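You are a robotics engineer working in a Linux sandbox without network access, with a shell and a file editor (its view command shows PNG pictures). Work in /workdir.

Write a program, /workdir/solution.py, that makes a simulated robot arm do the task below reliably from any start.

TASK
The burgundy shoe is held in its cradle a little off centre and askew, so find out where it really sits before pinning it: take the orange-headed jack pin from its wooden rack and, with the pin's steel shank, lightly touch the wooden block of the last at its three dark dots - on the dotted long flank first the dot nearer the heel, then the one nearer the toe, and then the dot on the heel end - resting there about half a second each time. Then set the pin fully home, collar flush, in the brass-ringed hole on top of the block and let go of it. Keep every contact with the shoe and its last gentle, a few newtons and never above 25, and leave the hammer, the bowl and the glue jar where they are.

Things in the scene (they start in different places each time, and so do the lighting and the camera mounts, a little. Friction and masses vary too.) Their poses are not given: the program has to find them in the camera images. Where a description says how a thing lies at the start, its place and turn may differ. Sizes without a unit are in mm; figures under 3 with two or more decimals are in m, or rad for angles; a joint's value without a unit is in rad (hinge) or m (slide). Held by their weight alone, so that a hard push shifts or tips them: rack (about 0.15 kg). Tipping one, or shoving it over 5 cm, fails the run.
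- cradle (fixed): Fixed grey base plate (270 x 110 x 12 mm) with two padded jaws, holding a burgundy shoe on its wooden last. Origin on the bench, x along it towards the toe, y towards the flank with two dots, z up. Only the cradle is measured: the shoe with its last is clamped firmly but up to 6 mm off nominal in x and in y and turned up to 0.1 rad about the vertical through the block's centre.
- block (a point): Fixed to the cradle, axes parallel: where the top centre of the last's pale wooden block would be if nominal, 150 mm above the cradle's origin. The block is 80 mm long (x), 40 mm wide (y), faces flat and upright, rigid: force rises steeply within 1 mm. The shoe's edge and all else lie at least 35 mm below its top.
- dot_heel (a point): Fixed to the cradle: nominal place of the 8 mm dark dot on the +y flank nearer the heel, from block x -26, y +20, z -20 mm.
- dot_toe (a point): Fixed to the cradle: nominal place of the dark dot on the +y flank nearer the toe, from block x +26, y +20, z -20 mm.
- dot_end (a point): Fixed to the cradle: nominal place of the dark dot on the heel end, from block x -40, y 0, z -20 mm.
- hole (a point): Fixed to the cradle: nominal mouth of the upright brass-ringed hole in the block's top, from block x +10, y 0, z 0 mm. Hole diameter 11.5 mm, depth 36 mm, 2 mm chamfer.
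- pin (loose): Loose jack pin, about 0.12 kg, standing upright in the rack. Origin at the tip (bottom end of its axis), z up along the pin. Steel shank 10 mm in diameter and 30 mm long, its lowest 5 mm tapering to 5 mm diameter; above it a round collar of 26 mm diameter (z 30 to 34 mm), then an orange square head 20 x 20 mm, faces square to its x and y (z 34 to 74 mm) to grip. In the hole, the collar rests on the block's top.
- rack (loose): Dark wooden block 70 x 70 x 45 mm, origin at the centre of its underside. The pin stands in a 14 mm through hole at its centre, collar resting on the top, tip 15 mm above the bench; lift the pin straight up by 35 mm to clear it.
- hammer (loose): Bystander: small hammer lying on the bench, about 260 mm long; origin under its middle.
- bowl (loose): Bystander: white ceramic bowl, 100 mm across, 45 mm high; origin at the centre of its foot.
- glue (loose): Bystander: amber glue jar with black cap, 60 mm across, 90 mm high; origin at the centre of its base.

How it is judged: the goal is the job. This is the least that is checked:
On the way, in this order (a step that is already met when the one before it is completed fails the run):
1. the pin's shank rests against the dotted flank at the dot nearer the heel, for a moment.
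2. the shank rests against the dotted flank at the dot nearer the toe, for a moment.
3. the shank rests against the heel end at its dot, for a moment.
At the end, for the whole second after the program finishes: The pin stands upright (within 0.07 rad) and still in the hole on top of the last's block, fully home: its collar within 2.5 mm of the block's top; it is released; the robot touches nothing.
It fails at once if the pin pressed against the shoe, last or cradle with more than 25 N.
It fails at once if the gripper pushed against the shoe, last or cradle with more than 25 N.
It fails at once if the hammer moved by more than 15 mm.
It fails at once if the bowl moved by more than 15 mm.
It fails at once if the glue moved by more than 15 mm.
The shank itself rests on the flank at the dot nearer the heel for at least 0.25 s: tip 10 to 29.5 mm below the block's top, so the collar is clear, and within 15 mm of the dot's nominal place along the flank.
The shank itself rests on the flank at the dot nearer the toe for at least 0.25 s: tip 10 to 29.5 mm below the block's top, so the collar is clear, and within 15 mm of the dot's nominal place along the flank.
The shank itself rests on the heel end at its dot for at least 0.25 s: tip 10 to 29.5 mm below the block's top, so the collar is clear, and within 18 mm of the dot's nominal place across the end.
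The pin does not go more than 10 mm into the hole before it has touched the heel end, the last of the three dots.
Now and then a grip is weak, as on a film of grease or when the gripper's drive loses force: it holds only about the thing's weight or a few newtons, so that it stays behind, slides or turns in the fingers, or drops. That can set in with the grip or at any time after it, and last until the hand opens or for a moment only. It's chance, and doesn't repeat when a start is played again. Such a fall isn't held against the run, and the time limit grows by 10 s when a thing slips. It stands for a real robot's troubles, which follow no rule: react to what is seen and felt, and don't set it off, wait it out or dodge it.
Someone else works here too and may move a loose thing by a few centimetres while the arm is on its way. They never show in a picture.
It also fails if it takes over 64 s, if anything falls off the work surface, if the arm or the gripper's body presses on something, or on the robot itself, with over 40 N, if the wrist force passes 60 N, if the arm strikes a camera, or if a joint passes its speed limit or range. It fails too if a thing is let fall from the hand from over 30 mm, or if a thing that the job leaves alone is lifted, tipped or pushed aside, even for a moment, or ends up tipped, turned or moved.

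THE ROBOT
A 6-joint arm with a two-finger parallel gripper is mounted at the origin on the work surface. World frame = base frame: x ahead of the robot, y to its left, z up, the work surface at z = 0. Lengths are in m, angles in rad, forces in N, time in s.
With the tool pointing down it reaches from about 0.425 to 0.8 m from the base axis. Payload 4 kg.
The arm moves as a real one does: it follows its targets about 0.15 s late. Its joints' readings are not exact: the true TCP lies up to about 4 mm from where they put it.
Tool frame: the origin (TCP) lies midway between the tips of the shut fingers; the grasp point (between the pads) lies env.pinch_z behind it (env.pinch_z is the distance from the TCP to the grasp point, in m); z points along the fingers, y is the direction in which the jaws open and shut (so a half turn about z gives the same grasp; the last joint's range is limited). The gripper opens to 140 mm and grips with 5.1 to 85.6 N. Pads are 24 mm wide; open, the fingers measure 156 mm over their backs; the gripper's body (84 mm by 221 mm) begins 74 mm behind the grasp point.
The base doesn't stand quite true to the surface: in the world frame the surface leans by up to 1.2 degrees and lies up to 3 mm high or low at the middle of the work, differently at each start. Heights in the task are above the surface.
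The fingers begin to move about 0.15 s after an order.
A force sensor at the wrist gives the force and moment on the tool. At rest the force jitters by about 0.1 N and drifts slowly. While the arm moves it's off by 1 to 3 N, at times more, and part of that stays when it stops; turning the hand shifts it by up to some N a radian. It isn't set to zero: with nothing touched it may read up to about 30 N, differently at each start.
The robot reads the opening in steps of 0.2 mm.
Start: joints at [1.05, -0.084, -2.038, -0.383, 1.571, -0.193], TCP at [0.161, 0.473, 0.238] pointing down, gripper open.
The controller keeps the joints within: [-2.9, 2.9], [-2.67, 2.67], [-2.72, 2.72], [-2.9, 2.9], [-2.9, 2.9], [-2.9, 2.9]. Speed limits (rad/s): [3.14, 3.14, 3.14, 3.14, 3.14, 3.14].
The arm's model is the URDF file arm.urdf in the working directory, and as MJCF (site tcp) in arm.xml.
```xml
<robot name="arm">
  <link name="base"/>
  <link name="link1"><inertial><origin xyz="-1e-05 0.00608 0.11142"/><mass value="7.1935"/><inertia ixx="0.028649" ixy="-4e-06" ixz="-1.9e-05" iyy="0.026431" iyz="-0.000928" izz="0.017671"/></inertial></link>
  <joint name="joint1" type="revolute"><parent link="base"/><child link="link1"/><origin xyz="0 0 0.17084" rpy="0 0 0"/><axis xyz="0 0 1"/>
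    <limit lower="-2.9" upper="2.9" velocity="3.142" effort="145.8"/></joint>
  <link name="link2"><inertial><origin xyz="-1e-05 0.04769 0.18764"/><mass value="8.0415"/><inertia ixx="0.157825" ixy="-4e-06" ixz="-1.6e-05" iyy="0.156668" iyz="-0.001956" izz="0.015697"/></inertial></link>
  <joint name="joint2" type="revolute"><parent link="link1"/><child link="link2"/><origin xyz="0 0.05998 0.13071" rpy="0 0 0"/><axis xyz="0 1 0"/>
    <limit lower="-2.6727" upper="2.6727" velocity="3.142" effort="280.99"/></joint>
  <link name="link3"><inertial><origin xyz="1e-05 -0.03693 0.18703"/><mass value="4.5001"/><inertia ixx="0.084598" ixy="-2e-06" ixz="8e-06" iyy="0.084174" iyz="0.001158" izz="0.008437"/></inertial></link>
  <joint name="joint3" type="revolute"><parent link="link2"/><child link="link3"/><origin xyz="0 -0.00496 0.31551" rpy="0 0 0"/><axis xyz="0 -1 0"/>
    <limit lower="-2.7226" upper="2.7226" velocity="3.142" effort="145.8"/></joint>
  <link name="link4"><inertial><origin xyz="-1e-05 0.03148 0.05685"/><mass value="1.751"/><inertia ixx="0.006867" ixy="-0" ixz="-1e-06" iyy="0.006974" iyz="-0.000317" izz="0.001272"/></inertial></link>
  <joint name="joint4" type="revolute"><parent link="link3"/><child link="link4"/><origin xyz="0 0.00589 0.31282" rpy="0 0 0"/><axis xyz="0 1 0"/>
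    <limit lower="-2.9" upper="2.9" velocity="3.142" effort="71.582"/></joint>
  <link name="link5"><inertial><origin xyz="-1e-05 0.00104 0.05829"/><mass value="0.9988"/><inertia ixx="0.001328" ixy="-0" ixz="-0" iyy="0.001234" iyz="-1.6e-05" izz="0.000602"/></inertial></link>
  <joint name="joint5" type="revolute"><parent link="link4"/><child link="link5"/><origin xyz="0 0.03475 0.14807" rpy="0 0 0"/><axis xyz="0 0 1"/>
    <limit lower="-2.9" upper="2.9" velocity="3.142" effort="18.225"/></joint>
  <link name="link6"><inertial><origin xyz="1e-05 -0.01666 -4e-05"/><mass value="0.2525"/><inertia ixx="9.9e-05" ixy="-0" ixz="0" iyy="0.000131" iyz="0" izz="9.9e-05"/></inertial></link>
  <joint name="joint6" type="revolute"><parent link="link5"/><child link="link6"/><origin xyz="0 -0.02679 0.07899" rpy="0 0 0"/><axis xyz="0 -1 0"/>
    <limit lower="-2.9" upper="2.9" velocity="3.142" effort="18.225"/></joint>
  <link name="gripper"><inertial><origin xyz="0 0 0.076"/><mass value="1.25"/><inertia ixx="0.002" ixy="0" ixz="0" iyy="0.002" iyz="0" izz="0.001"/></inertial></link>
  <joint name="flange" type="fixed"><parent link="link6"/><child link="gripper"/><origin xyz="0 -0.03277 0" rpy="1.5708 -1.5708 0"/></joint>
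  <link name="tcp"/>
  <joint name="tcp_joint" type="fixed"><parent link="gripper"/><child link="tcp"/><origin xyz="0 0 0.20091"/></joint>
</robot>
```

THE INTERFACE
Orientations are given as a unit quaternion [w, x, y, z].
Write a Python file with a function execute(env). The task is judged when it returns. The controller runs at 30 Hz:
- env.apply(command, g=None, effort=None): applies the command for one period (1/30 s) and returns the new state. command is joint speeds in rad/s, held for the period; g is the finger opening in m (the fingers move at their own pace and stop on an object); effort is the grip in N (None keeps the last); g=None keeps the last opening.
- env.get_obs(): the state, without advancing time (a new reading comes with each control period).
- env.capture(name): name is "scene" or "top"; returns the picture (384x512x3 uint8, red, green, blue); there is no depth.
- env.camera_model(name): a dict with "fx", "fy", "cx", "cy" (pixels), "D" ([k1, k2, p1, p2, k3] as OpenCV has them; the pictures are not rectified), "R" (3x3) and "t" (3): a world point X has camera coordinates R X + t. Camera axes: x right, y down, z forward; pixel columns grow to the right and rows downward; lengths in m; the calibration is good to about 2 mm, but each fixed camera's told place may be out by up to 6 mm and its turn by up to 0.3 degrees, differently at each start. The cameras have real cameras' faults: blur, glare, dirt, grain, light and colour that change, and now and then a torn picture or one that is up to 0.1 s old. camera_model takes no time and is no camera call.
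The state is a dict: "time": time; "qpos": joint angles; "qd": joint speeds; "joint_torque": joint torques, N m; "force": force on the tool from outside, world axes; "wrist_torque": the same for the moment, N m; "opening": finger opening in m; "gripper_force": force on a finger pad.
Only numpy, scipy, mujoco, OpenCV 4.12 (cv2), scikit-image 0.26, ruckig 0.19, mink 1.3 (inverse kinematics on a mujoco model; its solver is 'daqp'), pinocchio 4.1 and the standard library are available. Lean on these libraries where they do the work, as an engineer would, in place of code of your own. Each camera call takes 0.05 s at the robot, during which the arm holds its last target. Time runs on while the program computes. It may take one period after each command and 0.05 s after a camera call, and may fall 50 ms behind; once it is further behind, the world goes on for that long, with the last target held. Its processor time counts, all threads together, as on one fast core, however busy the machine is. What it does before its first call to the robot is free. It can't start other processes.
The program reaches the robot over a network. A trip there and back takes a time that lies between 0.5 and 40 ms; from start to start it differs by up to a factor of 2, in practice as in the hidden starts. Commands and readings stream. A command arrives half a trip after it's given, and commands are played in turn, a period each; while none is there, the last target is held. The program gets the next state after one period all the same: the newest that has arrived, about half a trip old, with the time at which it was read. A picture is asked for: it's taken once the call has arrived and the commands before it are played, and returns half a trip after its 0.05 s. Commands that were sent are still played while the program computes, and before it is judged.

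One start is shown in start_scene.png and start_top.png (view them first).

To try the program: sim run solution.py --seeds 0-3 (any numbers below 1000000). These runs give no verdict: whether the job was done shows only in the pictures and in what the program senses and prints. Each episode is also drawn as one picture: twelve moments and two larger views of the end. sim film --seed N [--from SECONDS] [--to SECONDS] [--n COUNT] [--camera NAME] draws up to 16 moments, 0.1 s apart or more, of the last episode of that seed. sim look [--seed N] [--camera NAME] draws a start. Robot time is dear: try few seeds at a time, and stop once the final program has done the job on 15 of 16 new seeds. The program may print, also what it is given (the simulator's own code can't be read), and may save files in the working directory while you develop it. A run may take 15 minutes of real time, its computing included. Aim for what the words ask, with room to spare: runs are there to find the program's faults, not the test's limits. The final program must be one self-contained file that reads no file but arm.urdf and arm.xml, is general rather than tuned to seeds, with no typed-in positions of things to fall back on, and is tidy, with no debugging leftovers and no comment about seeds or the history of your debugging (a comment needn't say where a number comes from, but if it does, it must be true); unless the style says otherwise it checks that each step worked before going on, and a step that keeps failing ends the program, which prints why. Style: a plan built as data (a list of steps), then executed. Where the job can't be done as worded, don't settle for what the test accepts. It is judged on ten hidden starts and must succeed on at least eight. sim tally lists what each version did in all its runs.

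View /workdir/start_scene.png

View /workdir/start_top.png

```bash
cd /workdir; ls -la; cat arm.xml; sim --help; sim run --help; sim look --help; sim film --help; nproc
```

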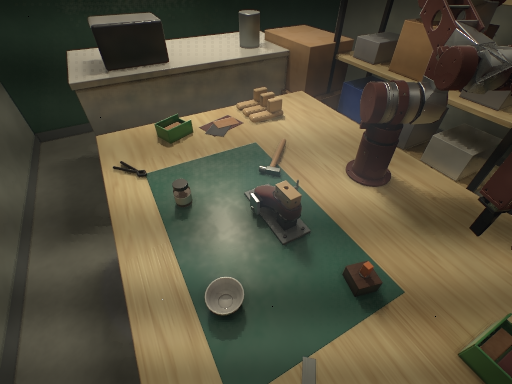

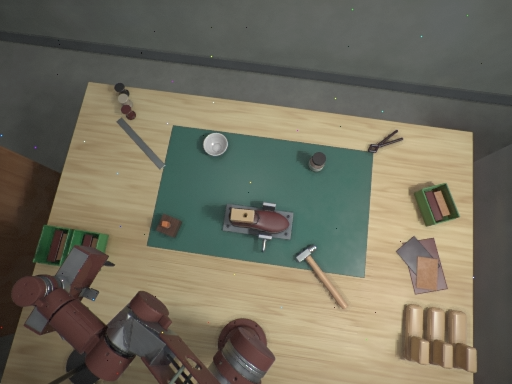

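```text
total 456
drwxr-xr-x  3 agent agent   4096 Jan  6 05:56 .
drwxr-xr-x 23 root  root    4096 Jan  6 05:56 ..
-rw-r--r--  1 agent agent   3069 Jan  1  1970 arm.urdf
-rw-r--r--  1 agent agent   2104 Jan  1  1970 arm.xml
drwxr-xr-x  2 agent agent   4096 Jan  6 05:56 pics
-rw-r--r--  1 agent agent 216777 Jan  1  1970 start_scene.png
-rw-r--r--  1 agent agent 228202 Jan  1  1970 start_top.png
<mujoco model="arm">
  <compiler angle="radian" eulerseq="XYZ"/>
  <worldbody>
    <body name="link1" pos="0 0 0.17084" euler="0 0 0">
      <joint name="joint1" axis="0 0 1" range="-2.9 2.9" armature="2.16"/>
      <inertial pos="-1e-05 0.00608 0.11142" mass="7.1935" fullinertia="0.028649 0.026431 0.017671 -4e-06 -1.9e-05 -0.000928"/>
      <body name="link2" pos="0 0.05998 0.13071" euler="0 0 0">
        <joint name="joint2" axis="0 1 0" range="-2.6727 2.6727" armature="5.34"/>
        <inertial pos="-1e-05 0.04769 0.18764" mass="8.0415" fullinertia="0.157825 0.156668 0.015697 -4e-06 -1.6e-05 -0.001956"/>
        <body name="link3" pos="0 -0.00496 0.31551" euler="0 0 0">
          <joint name="joint3" axis="0 -1 0" range="-2.7226 2.7226" armature="1.9"/>
          <inertial pos="1e-05 -0.03693 0.18703" mass="4.5001" fullinertia="0.084598 0.084174 0.008437 -2e-06 8e-06 0.001158"/>
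          <body name="link4" pos="0 0.00589 0.31282" euler="0 0 0">
            <joint name="joint4" axis="0 1 0" range="-2.9 2.9" armature="0.581"/>
            <inertial pos="-1e-05 0.03148 0.05685" mass="1.751" fullinertia="0.006867 0.006974 0.001272 -0 -1e-06 -0.000317"/>
            <body name="link5" pos="0 0.03475 0.14807" euler="0 0 0">
              <joint name="joint5" axis="0 0 1" range="-2.9 2.9" armature="0.115"/>
              <inertial pos="-1e-05 0.00104 0.05829" mass="0.9988" fullinertia="0.001328 0.001234 0.000602 -0 -0 -1.6e-05"/>
              <body name="link6" pos="0 -0.02679 0.07899" euler="0 0 0">
                <joint name="joint6" axis="0 -1 0" range="-2.9 2.9" armature="0.103"/>
                <inertial pos="1e-05 -0.01666 -4e-05" mass="0.2525" fullinertia="9.9e-05 0.000131 9.9e-05 -0 0 0"/>
                <body name="gripper" pos="0 -0.03277 0" euler="1.5708 -1.5708 0">
                  <inertial pos="0 0 0.076" mass="1.25" diaginertia="0.002 0.002 0.001"/>
                  <site name="tcp" pos="0 0 0.20091"/>
                </body>
              </body>
            </body>
          </body>
        </body>
      </body>
    </body>
  </worldbody>
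</mujoco>usage: sim [-h] {run,look,film,tally} ...

positional arguments:
  {run,look,film,tally}

options:
  -h, --help            show this help message and exit
usage: sim run [-h] [--seeds SEEDS] [--film] program

positional arguments:
  program

options:
  -h, --help     show this help message and exit
  --seeds SEEDS
  --film
usage: sim look [-h] [--seed SEED] [--camera CAMERA]

options:
  -h, --help       show this help message and exit
  --seed SEED
  --camera CAMERA
usage: sim film [-h] [--seed SEED] [--from START] [--to STOP] [--n N]
                [--camera CAMERA]

options:
  -h, --help       show this help message and exit
  --seed SEED
  --from START
  --to STOP
  --n N
  --camera CAMERA
4
```

```bash
cd /workdir; for s in 1 2 3 4 5 6; do sim look --seed $s; done; ls -la pics; python -c "import sys; print(sys.version)"; python -c "import matplotlib; print('mpl')"
```

```text
picture: /workdir/pics/look_1.png
picture: /workdir/pics/look_2.png
picture: /workdir/pics/look_3.png
picture: /workdir/pics/look_4.png
picture: /workdir/pics/look_5.png
picture: /workdir/pics/look_6.png
total 1668
drwxr-xr-x 2 agent agent   4096 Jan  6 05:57 .
drwxr-xr-x 3 agent agent   4096 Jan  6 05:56 ..
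-rw-r--r-- 1 agent agent 239550 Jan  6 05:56 look_1.png
-rw-r--r-- 1 agent agent 223049 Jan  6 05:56 look_2.png
-rw-r--r-- 1 agent agent 217520 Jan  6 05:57 look_3.png
-rw-r--r-- 1 agent agent 230321 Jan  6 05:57 look_4.png
-rw-r--r-- 1 agent agent 410619 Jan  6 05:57 look_5.png
-rw-r--r-- 1 agent agent 361681 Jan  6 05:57 look_6.png
3.13.15 (main, Aug  5 2026, 12:25:43) [GCC 15.3.0]
Traceback (most recent call last):
  File "<string>", line 1, in <module>
    import matplotlib; print('mpl')
    ^^^^^^^^^^^^^^^^^
ModuleNotFoundError: No module named 'matplotlib'
```

```bash
cd /workdir; for s in 1 2 3 4 5 6; do sim look --seed $s --camera top; cp pics/look_$s*.png /tmp/ ; done; ls pics; python -c "
import cv2,glob
for f in sorted(glob.glob('pics/*')): print(f,cv2.imread(f).shape)"
```

```text
picture: /workdir/pics/look_7.png
picture: /workdir/pics/look_8.png
picture: /workdir/pics/look_9.png
picture: /workdir/pics/look_10.png
picture: /workdir/pics/look_11.png
picture: /workdir/pics/look_12.png
look_1.png
look_10.png
look_11.png
look_12.png
look_2.png
look_3.png
look_4.png
look_5.png
look_6.png
look_7.png
look_8.png
look_9.png
pics/look_1.png (384, 512, 3)
pics/look_10.png (384, 512, 3)
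pics/look_11.png (384, 512, 3)
pics/look_12.png (384, 512, 3)
pics/look_2.png (384, 512, 3)
pics/look_3.png (384, 512, 3)
pics/look_4.png (384, 512, 3)
pics/look_5.png (384, 512, 3)
pics/look_6.png (384, 512, 3)
pics/look_7.png (384, 512, 3)
pics/look_8.png (384, 512, 3)
pics/look_9.png (384, 512, 3)
```

```bash
cd /workdir; mkdir -p dev; python -c "
import cv2,numpy as np
for n,o in (('a',1),('b',7)):
  im=[cv2.imread(f'pics/look_{i+o}.png') for i in range(6)]
  cv2.imwrite(f'dev/{n}.png',np.vstack([np.hstack(im[:3]),np.hstack(im[3:])]))"
```

View /workdir/dev/a.png

View /workdir/dev/b.png

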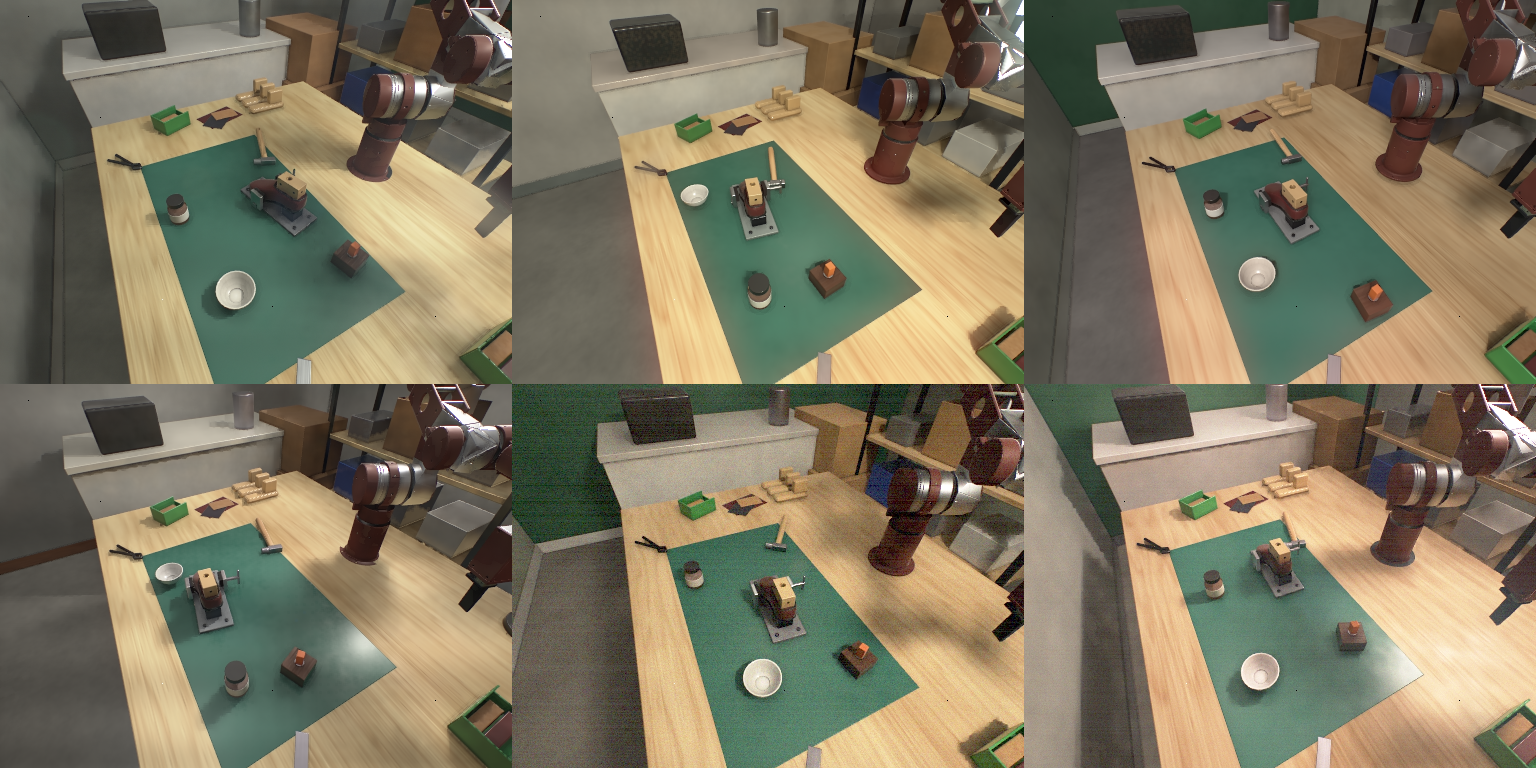

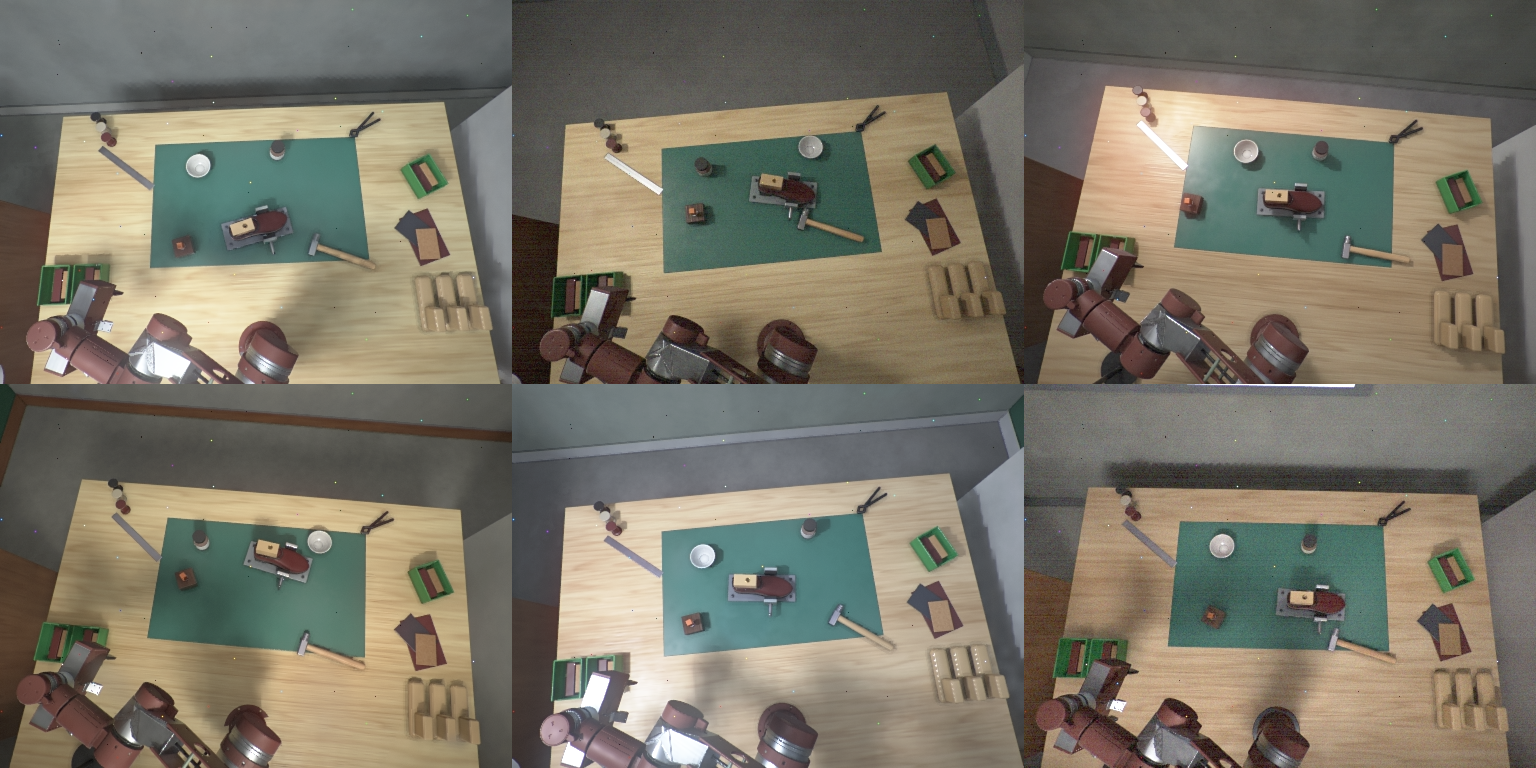

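```bash
cd /workdir; cat > dev/grab.py <<'E'
import numpy as np, pickle, os, time
def execute(env):
    d={'cam':{n:env.camera_model(n) for n in('top','scene')},'img':{'top':[],'scene':[]}}
    o=env.get_obs(); print(o, env.pinch_z, [a for a in dir(env) if not a.startswith('_')])
    for i in range(5):
        for n in('top','scene'): d['img'][n].append(env.capture(n))
    print(env.get_obs()['time'])
    print(d['cam'])
    k=0
    while os.path.exists(f'/workdir/dev/g{k}.pkl'): k+=1
    pickle.dump(d,open(f'/workdir/dev/g{k}.pkl','wb')); print('saved',k)
E
sim run dev/grab.py --seeds 0-1; ls dev
```

```text
seed 0: ran (1.82 s)
  peaks (forces smoothed over 0.04 s; joint_speed as a share of its limit): {'wrist_N': 0.07, 'joint_speed': 0.0}
  printed:
    {'time': 0.0, 'qpos': array([ 1.05051518, -0.08378676, -2.03796488, -0.37858447,  1.57084724,
           -0.19253138]), 'qd': array([-7.43022202e-04, -2.74416567e-04,  1.39841084e-04,  4.48261876e-05,
           -1.02150949e-03,  1.29256834e-04]), 'joint_torque': array([ 1.16004562e-02, -2.62498762e+01,  2.75877108e+01, -6.13261892e+00,
           -1.73861487e-02,  1.05181232e-02]), 'force': array([  4.09775234,   7.83423513, -13.11968686]), 'wrist_torque': array([ 0.19837164, -0.24692557, -0.08442485]), 'gripper_force': 0.0, 'opening': 0.140399} 0.0115 ['IKError', 'apply', 'camera_model', 'capture', 'get_obs', 'pinch_z']
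    0.5167
    {'top': {'fx': 313.704, 'fy': 313.30400000000003, 'cx': 260.084, 'cy': 197.78, 'D': array([-0.04974,  0.06047,  0.00043,  0.00074, -0.02034]), 'R': array([[-0.02416229, -0.99961871, -0.01336494],
           [-0.97424197,  0.02654295, -0.22393761],
           [ 0.22420696,  0.00760984, -0.97451184]]), 't': array([-0.00601212,  0.54867615,  1.13267579])}, 'scene': {'fx': 263.6088888888889, 'fy': 263.6088888888889, 'cx': 255.5, 'cy': 191.5, 'D': array([-0.0091,  0.0116,  0.    ,  0.    ,  0.    ]), 'R': array([[-0.89676706,  0.44229741,  0.01348494],
           [ 0.30616221,  0.64217623, -0.70276197],
           [-0.31948951, -0.6260852 , -0.71129724]]), 't': array([ 0.46880433, -0.08342716,  1.0967339 ])}}
    saved 1
seed 1: ran (1.82 s)
  peaks (forces smoothed over 0.04 s; joint_speed as a share of its limit): {'wrist_N': 0.46, 'joint_speed': 0.0}
  printed:
    {'time': 0.0, 'qpos': array([ 1.05072237, -0.07930009, -2.04719579, -0.37873847,  1.57090345,
           -0.19249324]), 'qd': array([-9.07385100e-04, -2.07198425e-03,  3.49437332e-03, -3.05302391e-03,
            6.42152429e-05,  2.97149584e-04]), 'joint_torque': array([-4.22519102e-01, -2.32553257e+01,  2.59445621e+01, -6.07812496e+00,
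           -2.20898346e-03,  2.41837797e-02]), 'force': array([ 1.1551419 , -7.49829718, -3.38388981]), 'wrist_torque': array([-0.07673637,  0.03296083, -0.0839863 ]), 'gripper_force': 0.0, 'opening': 0.140399} 0.0115 ['IKError', 'apply', 'camera_model', 'capture', 'get_obs', 'pinch_z']
    0.5167
    {'top': {'fx': 313.704, 'fy': 313.30400000000003, 'cx': 260.084, 'cy': 197.78, 'D': array([-0.04974,  0.06047,  0.00043,  0.00074, -0.02034]), 'R': array([[-3.86994380e-02, -9.99217698e-01, -8.14526955e-03],
           [-9.75643727e-01,  3.95452823e-02, -2.15767211e-01],
           [ 2.15920523e-01, -4.03188681e-04, -9.76410859e-01]]), 't': array([0.01753828, 0.54595211, 1.15856051])}, 'scene': {'fx': 263.6088888888889, 'fy': 263.6088888888889, 'cx': 255.5, 'cy': 191.5, 'D': array([-0.0091,  0.0116,  0.    ,  0.    ,  0.    ]), 'R': array([[-0.88394503,  0.46718362,  0.01951018],
           [ 0.31206066,  0.62048655, -0.71945436],
           [-0.3482231 , -0.62986975, -0.69426563]]), 't': array([ 0.45998213, -0.09855933,  1.06983316])}}
    saved 0
2 run
a.png
b.png
g0.pkl
g1.pkl
grab.py
```

```bash
cd /workdir; mv dev/g1.pkl dev/s0.pkl; mv dev/g0.pkl dev/s1.pkl; cat > dev/grab.py <<'E'
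import numpy as np, pickle
def execute(env):
    d={'cam':{n:env.camera_model(n) for n in('top','scene')},'img':{'top':[],'scene':[]}}
    for i in range(5):
        for n in('top','scene'): d['img'][n].append(env.capture(n))
    k=int(abs(d['cam']['top']['t'][1])*1e7)
    pickle.dump(d,open(f'/workdir/dev/g{k}.pkl','wb')); print('saved',k)
E
sim run dev/grab.py --seeds 2-13 > dev/out.txt; python - <<'E'
import re,os
t=open('dev/out.txt').read()
for s,k in re.findall(r'seed (\d+):.*?saved (\d+)',t,re.S): os.rename(f'dev/g{k}.pkl',f'dev/s{s}.pkl')
import pickle,cv2,numpy as np
rows=[]
for s in range(14):
    d=pickle.load(open(f'dev/s{s}.pkl','rb'))
    for n in('top','scene'):
        c=d['cam'][n]; print(s,n,(-c['R'].T@c['t']).round(3),end=' ')
    print()
E
ls dev
```

```text
0 top [ 0.28  -0.029  1.227] 0 scene [0.796 0.533 0.715] 
1 top [ 0.283 -0.004  1.249] 1 scene [0.81  0.52  0.663] 
2 top [ 0.27  -0.005  1.249] 2 scene [0.813 0.537 0.7  ] 
3 top [ 0.262 -0.012  1.244] 3 scene [0.801 0.528 0.7  ] 
4 top [ 0.278 -0.014  1.254] 4 scene [0.82  0.559 0.691] 
5 top [ 0.273 -0.014  1.235] 5 scene [0.803 0.517 0.701] 
6 top [ 0.317 -0.023  1.244] 6 scene [0.808 0.533 0.699] 
7 top [ 0.248 -0.034  1.228] 7 scene [0.784 0.513 0.68 ] 
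8 top [0.303 0.006 1.242] 8 scene [0.834 0.541 0.664] 
9 top [0.29  0.003 1.252] 9 scene [0.813 0.553 0.671] 
10 top [ 0.316 -0.024  1.26 ] 10 scene [0.809 0.54  0.693] 
11 top [ 0.26  -0.005  1.251] 11 scene [0.785 0.562 0.687] 
12 top [0.266 0.014 1.236] 12 scene [0.793 0.553 0.702] 
13 top [ 0.311 -0.015  1.254] 13 scene [0.828 0.538 0.696] 
a.png
b.png
grab.py
out.txt
s0.pkl
s1.pkl
s10.pkl
s11.pkl
s12.pkl
s13.pkl
s2.pkl
s3.pkl
s4.pkl
s5.pkl
s6.pkl
s7.pkl
s8.pkl
s9.pkl
```

```bash
cd /workdir; cat > dev/crops.py <<'E'
import pickle,cv2,numpy as np
def proj(c,X):
    return cv2.projectPoints(np.array(X,float).reshape(-1,3),cv2.Rodrigues(c['R'])[0],c['t'],np.array([[c['fx'],0,c['cx']],[0,c['fy'],c['cy']],[0,0,1]]),c['D'])[0].reshape(-1,2)
for n,z in(('top',.15),('scene',.15)):
  t=[]
  for s in range(14):
    d=pickle.load(open(f'dev/s{s}.pkl','rb'))
    im=np.median(d['img'][n],0).astype(np.uint8)
    xs=np.arange(.85,.33,-.0014);ys=np.arange(.42,-.3,-.0014)
    X=np.array([[x,y,z] for x in xs for y in ys])
    uv=proj(d['cam'][n],X).reshape(len(xs),len(ys),2).astype(np.float32)
    t.append(cv2.remap(im,uv[...,0],uv[...,1],cv2.INTER_CUBIC)[...,::-1])
  t+= [t[0]*0]*2
  cv2.imwrite(f'dev/{n}.png',np.vstack([np.hstack(t[i*4:i*4+4]) for i in range(4)]))
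E
python dev/crops.py
```

View /workdir/dev/top.png

View /workdir/dev/scene.png

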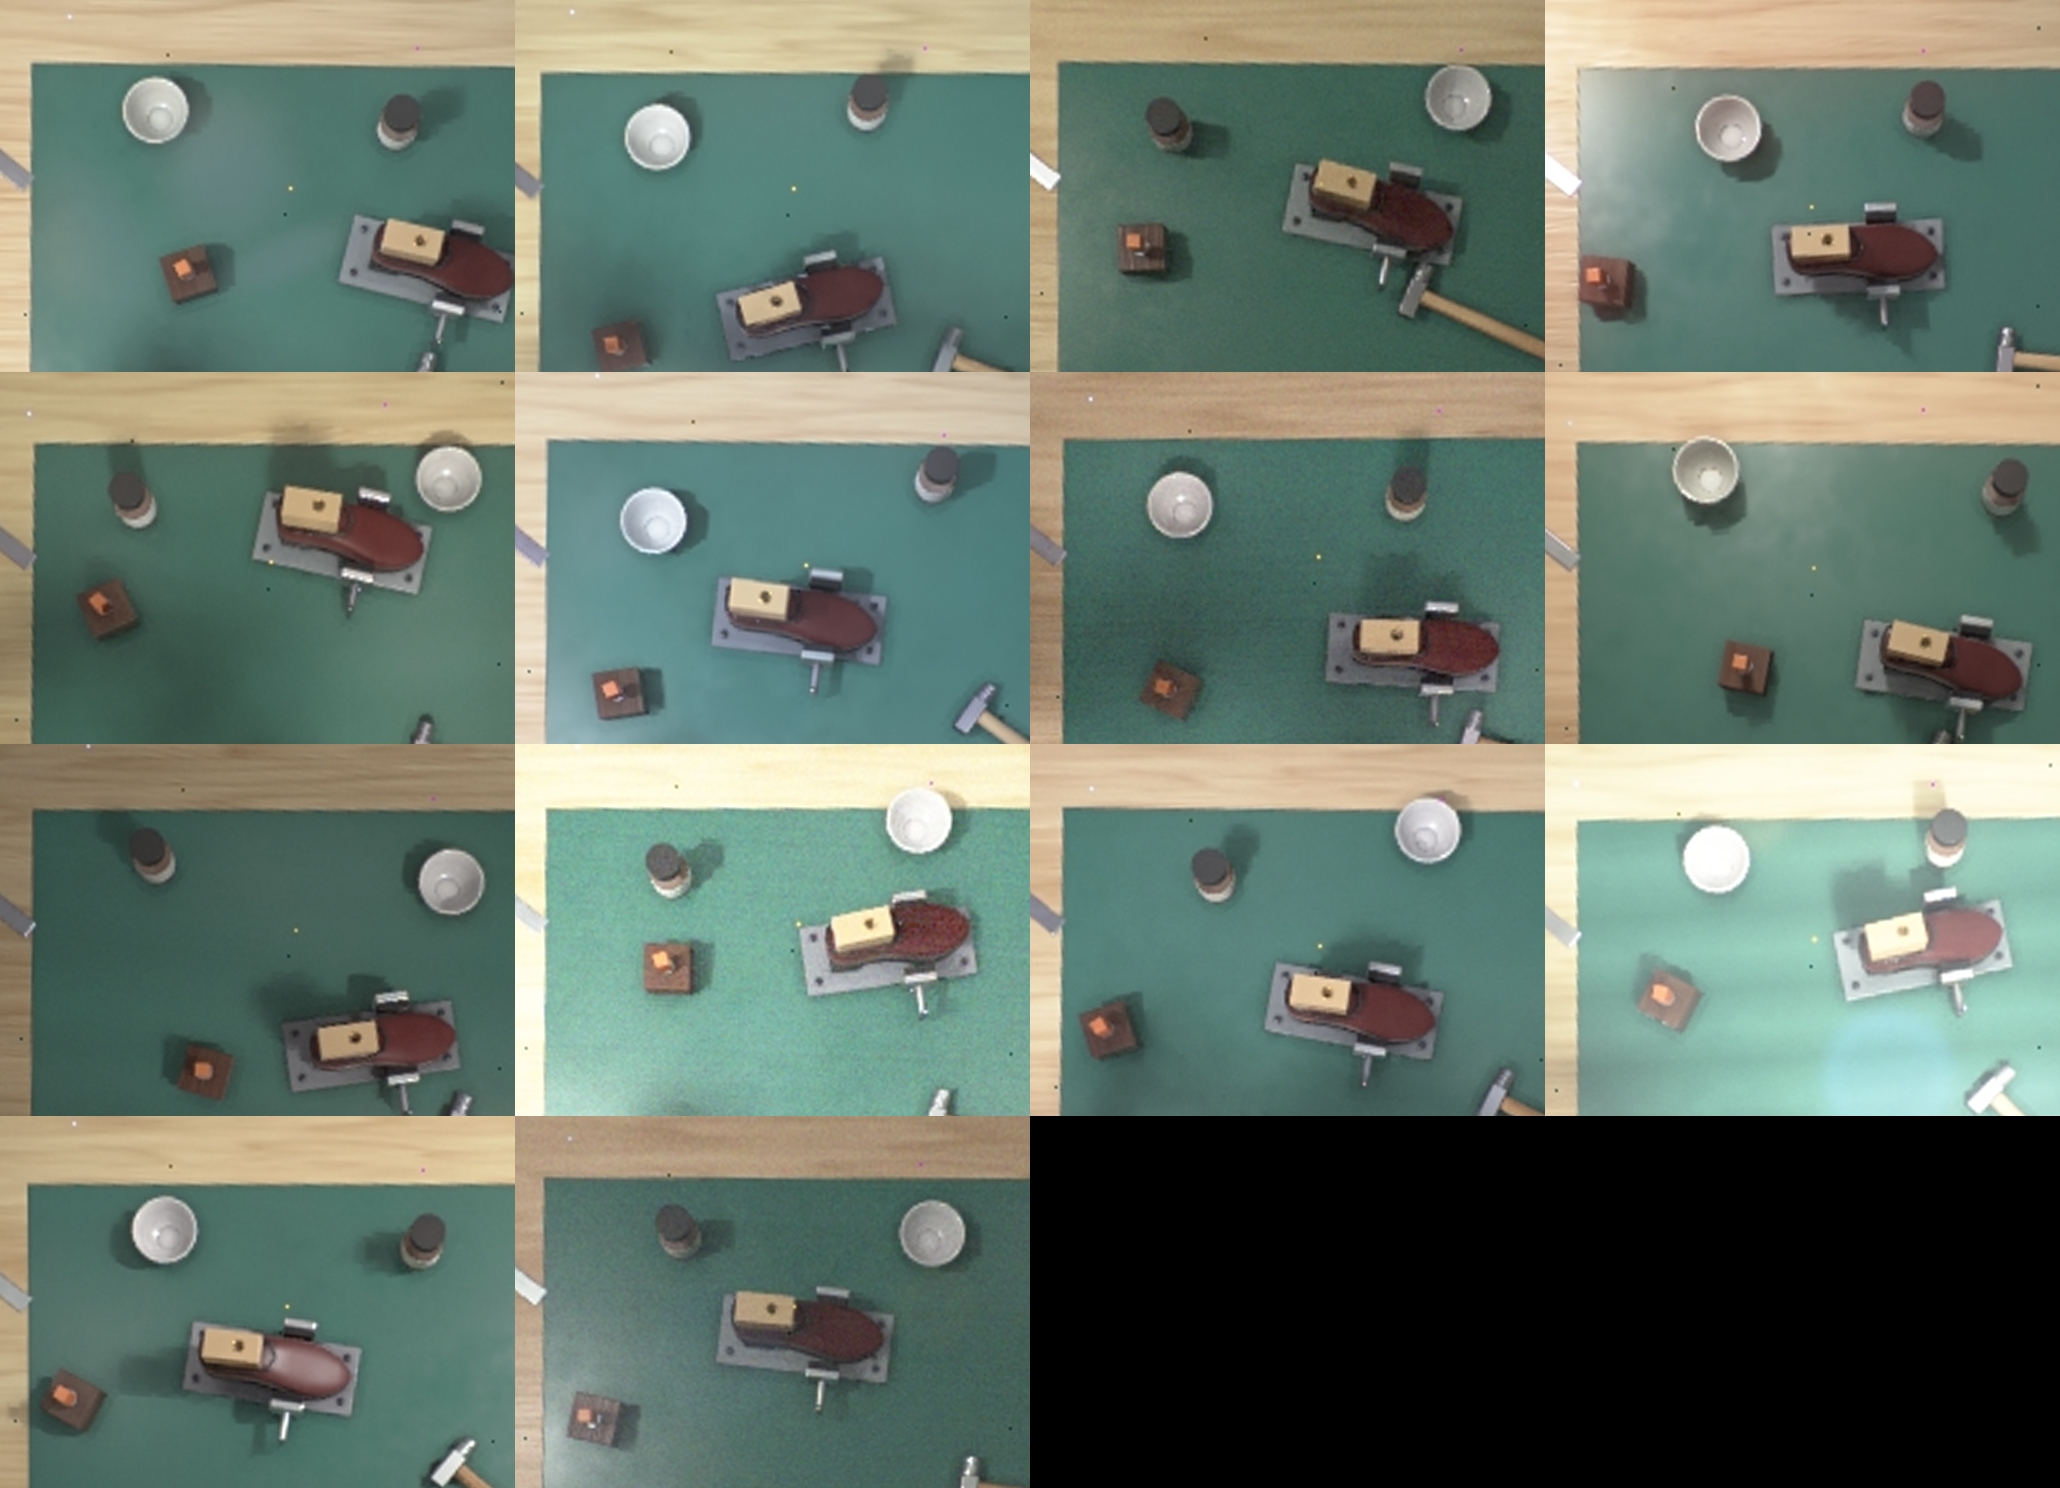

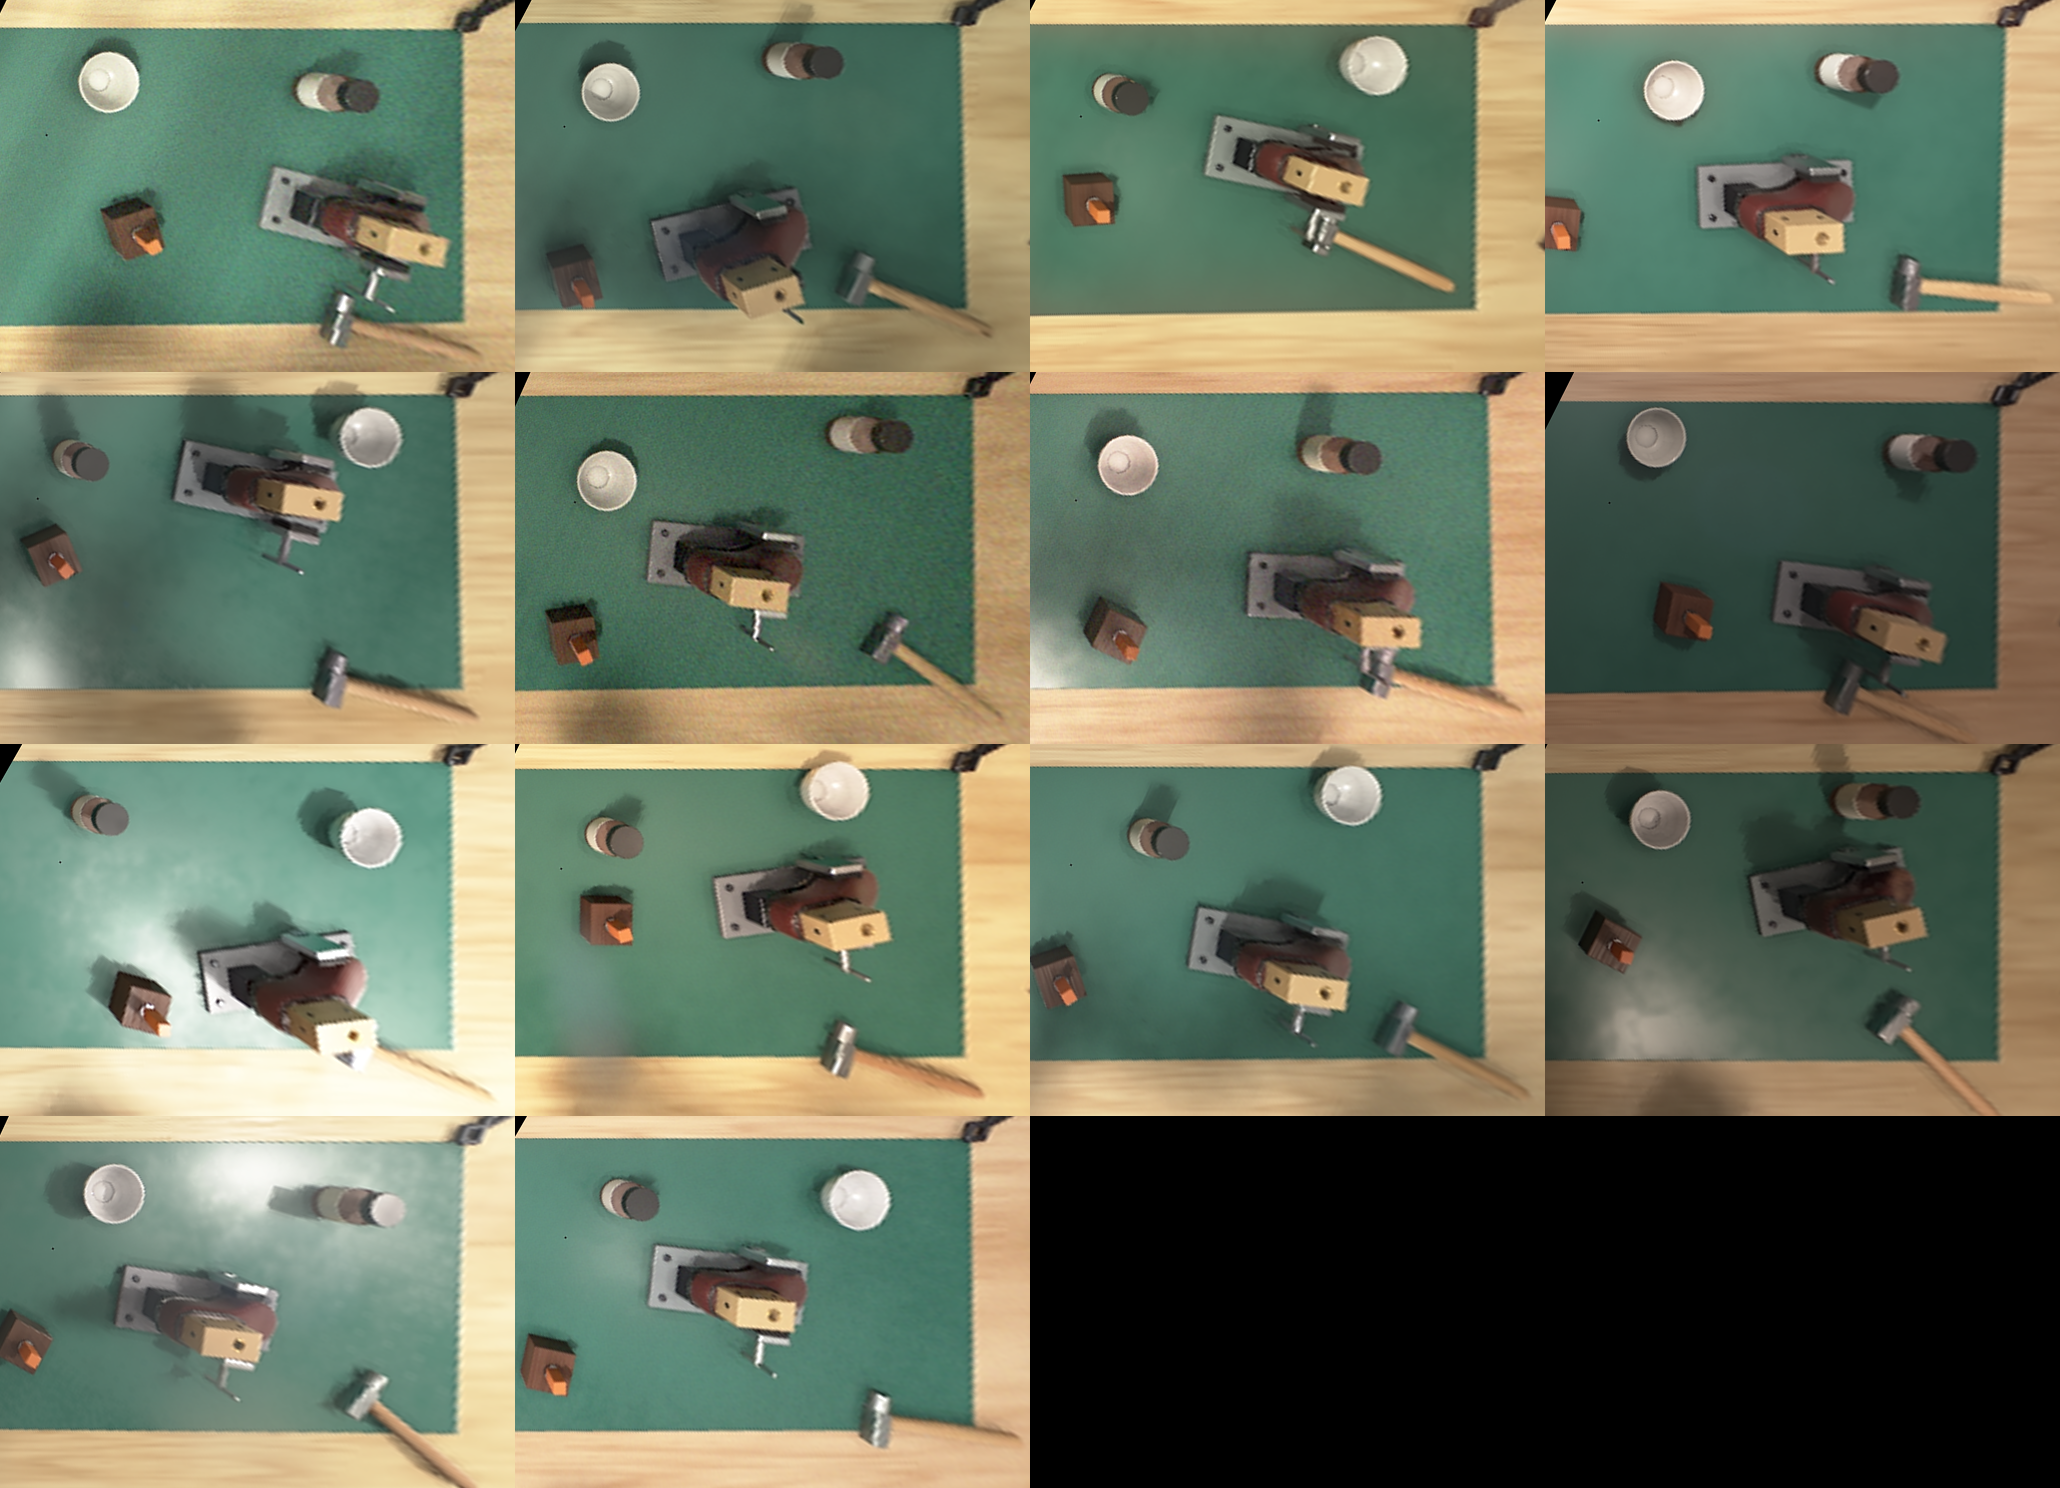

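```bash
cd /workdir; cat > dev/crops2.py <<'E'
import pickle,cv2,numpy as np
from crops import proj
P=[(183,268),(98,345),(105,241),(52,275),(100,230),(96,318),(134,314),(195,290),(203,326),(148,217),(70,281),(116,249),(64,278),(70,299)]
t=[]
for s in range(14):
    d=pickle.load(open(f'dev/s{s}.pkl','rb'))
    c=d['cam']['top'];C=-c['R'].T@c['t']
    X=np.array([.85-.0014*P[s][1],.42-.0014*P[s][0],.15]);X=C+(X-C)*(.089-C[2])/(.15-C[2]); X[2]=.06
    print(s,X)
    for n in('top','scene'):
        im=np.mean(d['img'][n],0).astype(np.uint8)
        u,v=proj(d['cam'][n],X)[0].astype(int);h=18 if n=='top' else 25
        t.append(cv2.resize(im[v-h:v+h,u-h:u+h,::-1],(300,300),interpolation=cv2.INTER_CUBIC))
t+=[t[0]*0]*2
cv2.imwrite('dev/a.png',np.vstack([np.hstack(t[i*6:i*6+6]) for i in range(5)]))
E
python dev/crops2.py
```

View /workdir/dev/a.png

```text
0 [0.48581222 0.174735   0.06      ]
1 [0.37165189 0.29869404 0.06      ]
2 [0.52609048 0.28844966 0.06      ]
3 [0.47630887 0.36723068 0.06      ]
4 [0.54179153 0.296218   0.06      ]
5 [0.41221138 0.30245771 0.06      ]
6 [0.41558935 0.24666498 0.06      ]
7 [0.45510595 0.15726504 0.06      ]
8 [0.39865364 0.14307334 0.06      ]
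9 [0.56039439 0.22439505 0.06      ]
10 [0.46430488 0.34103041 0.06      ]
11 [0.5147906  0.27214464 0.06      ]
12 [0.47175032 0.34819924 0.06      ]
13 [0.43802934 0.34059458 0.06      ]
```

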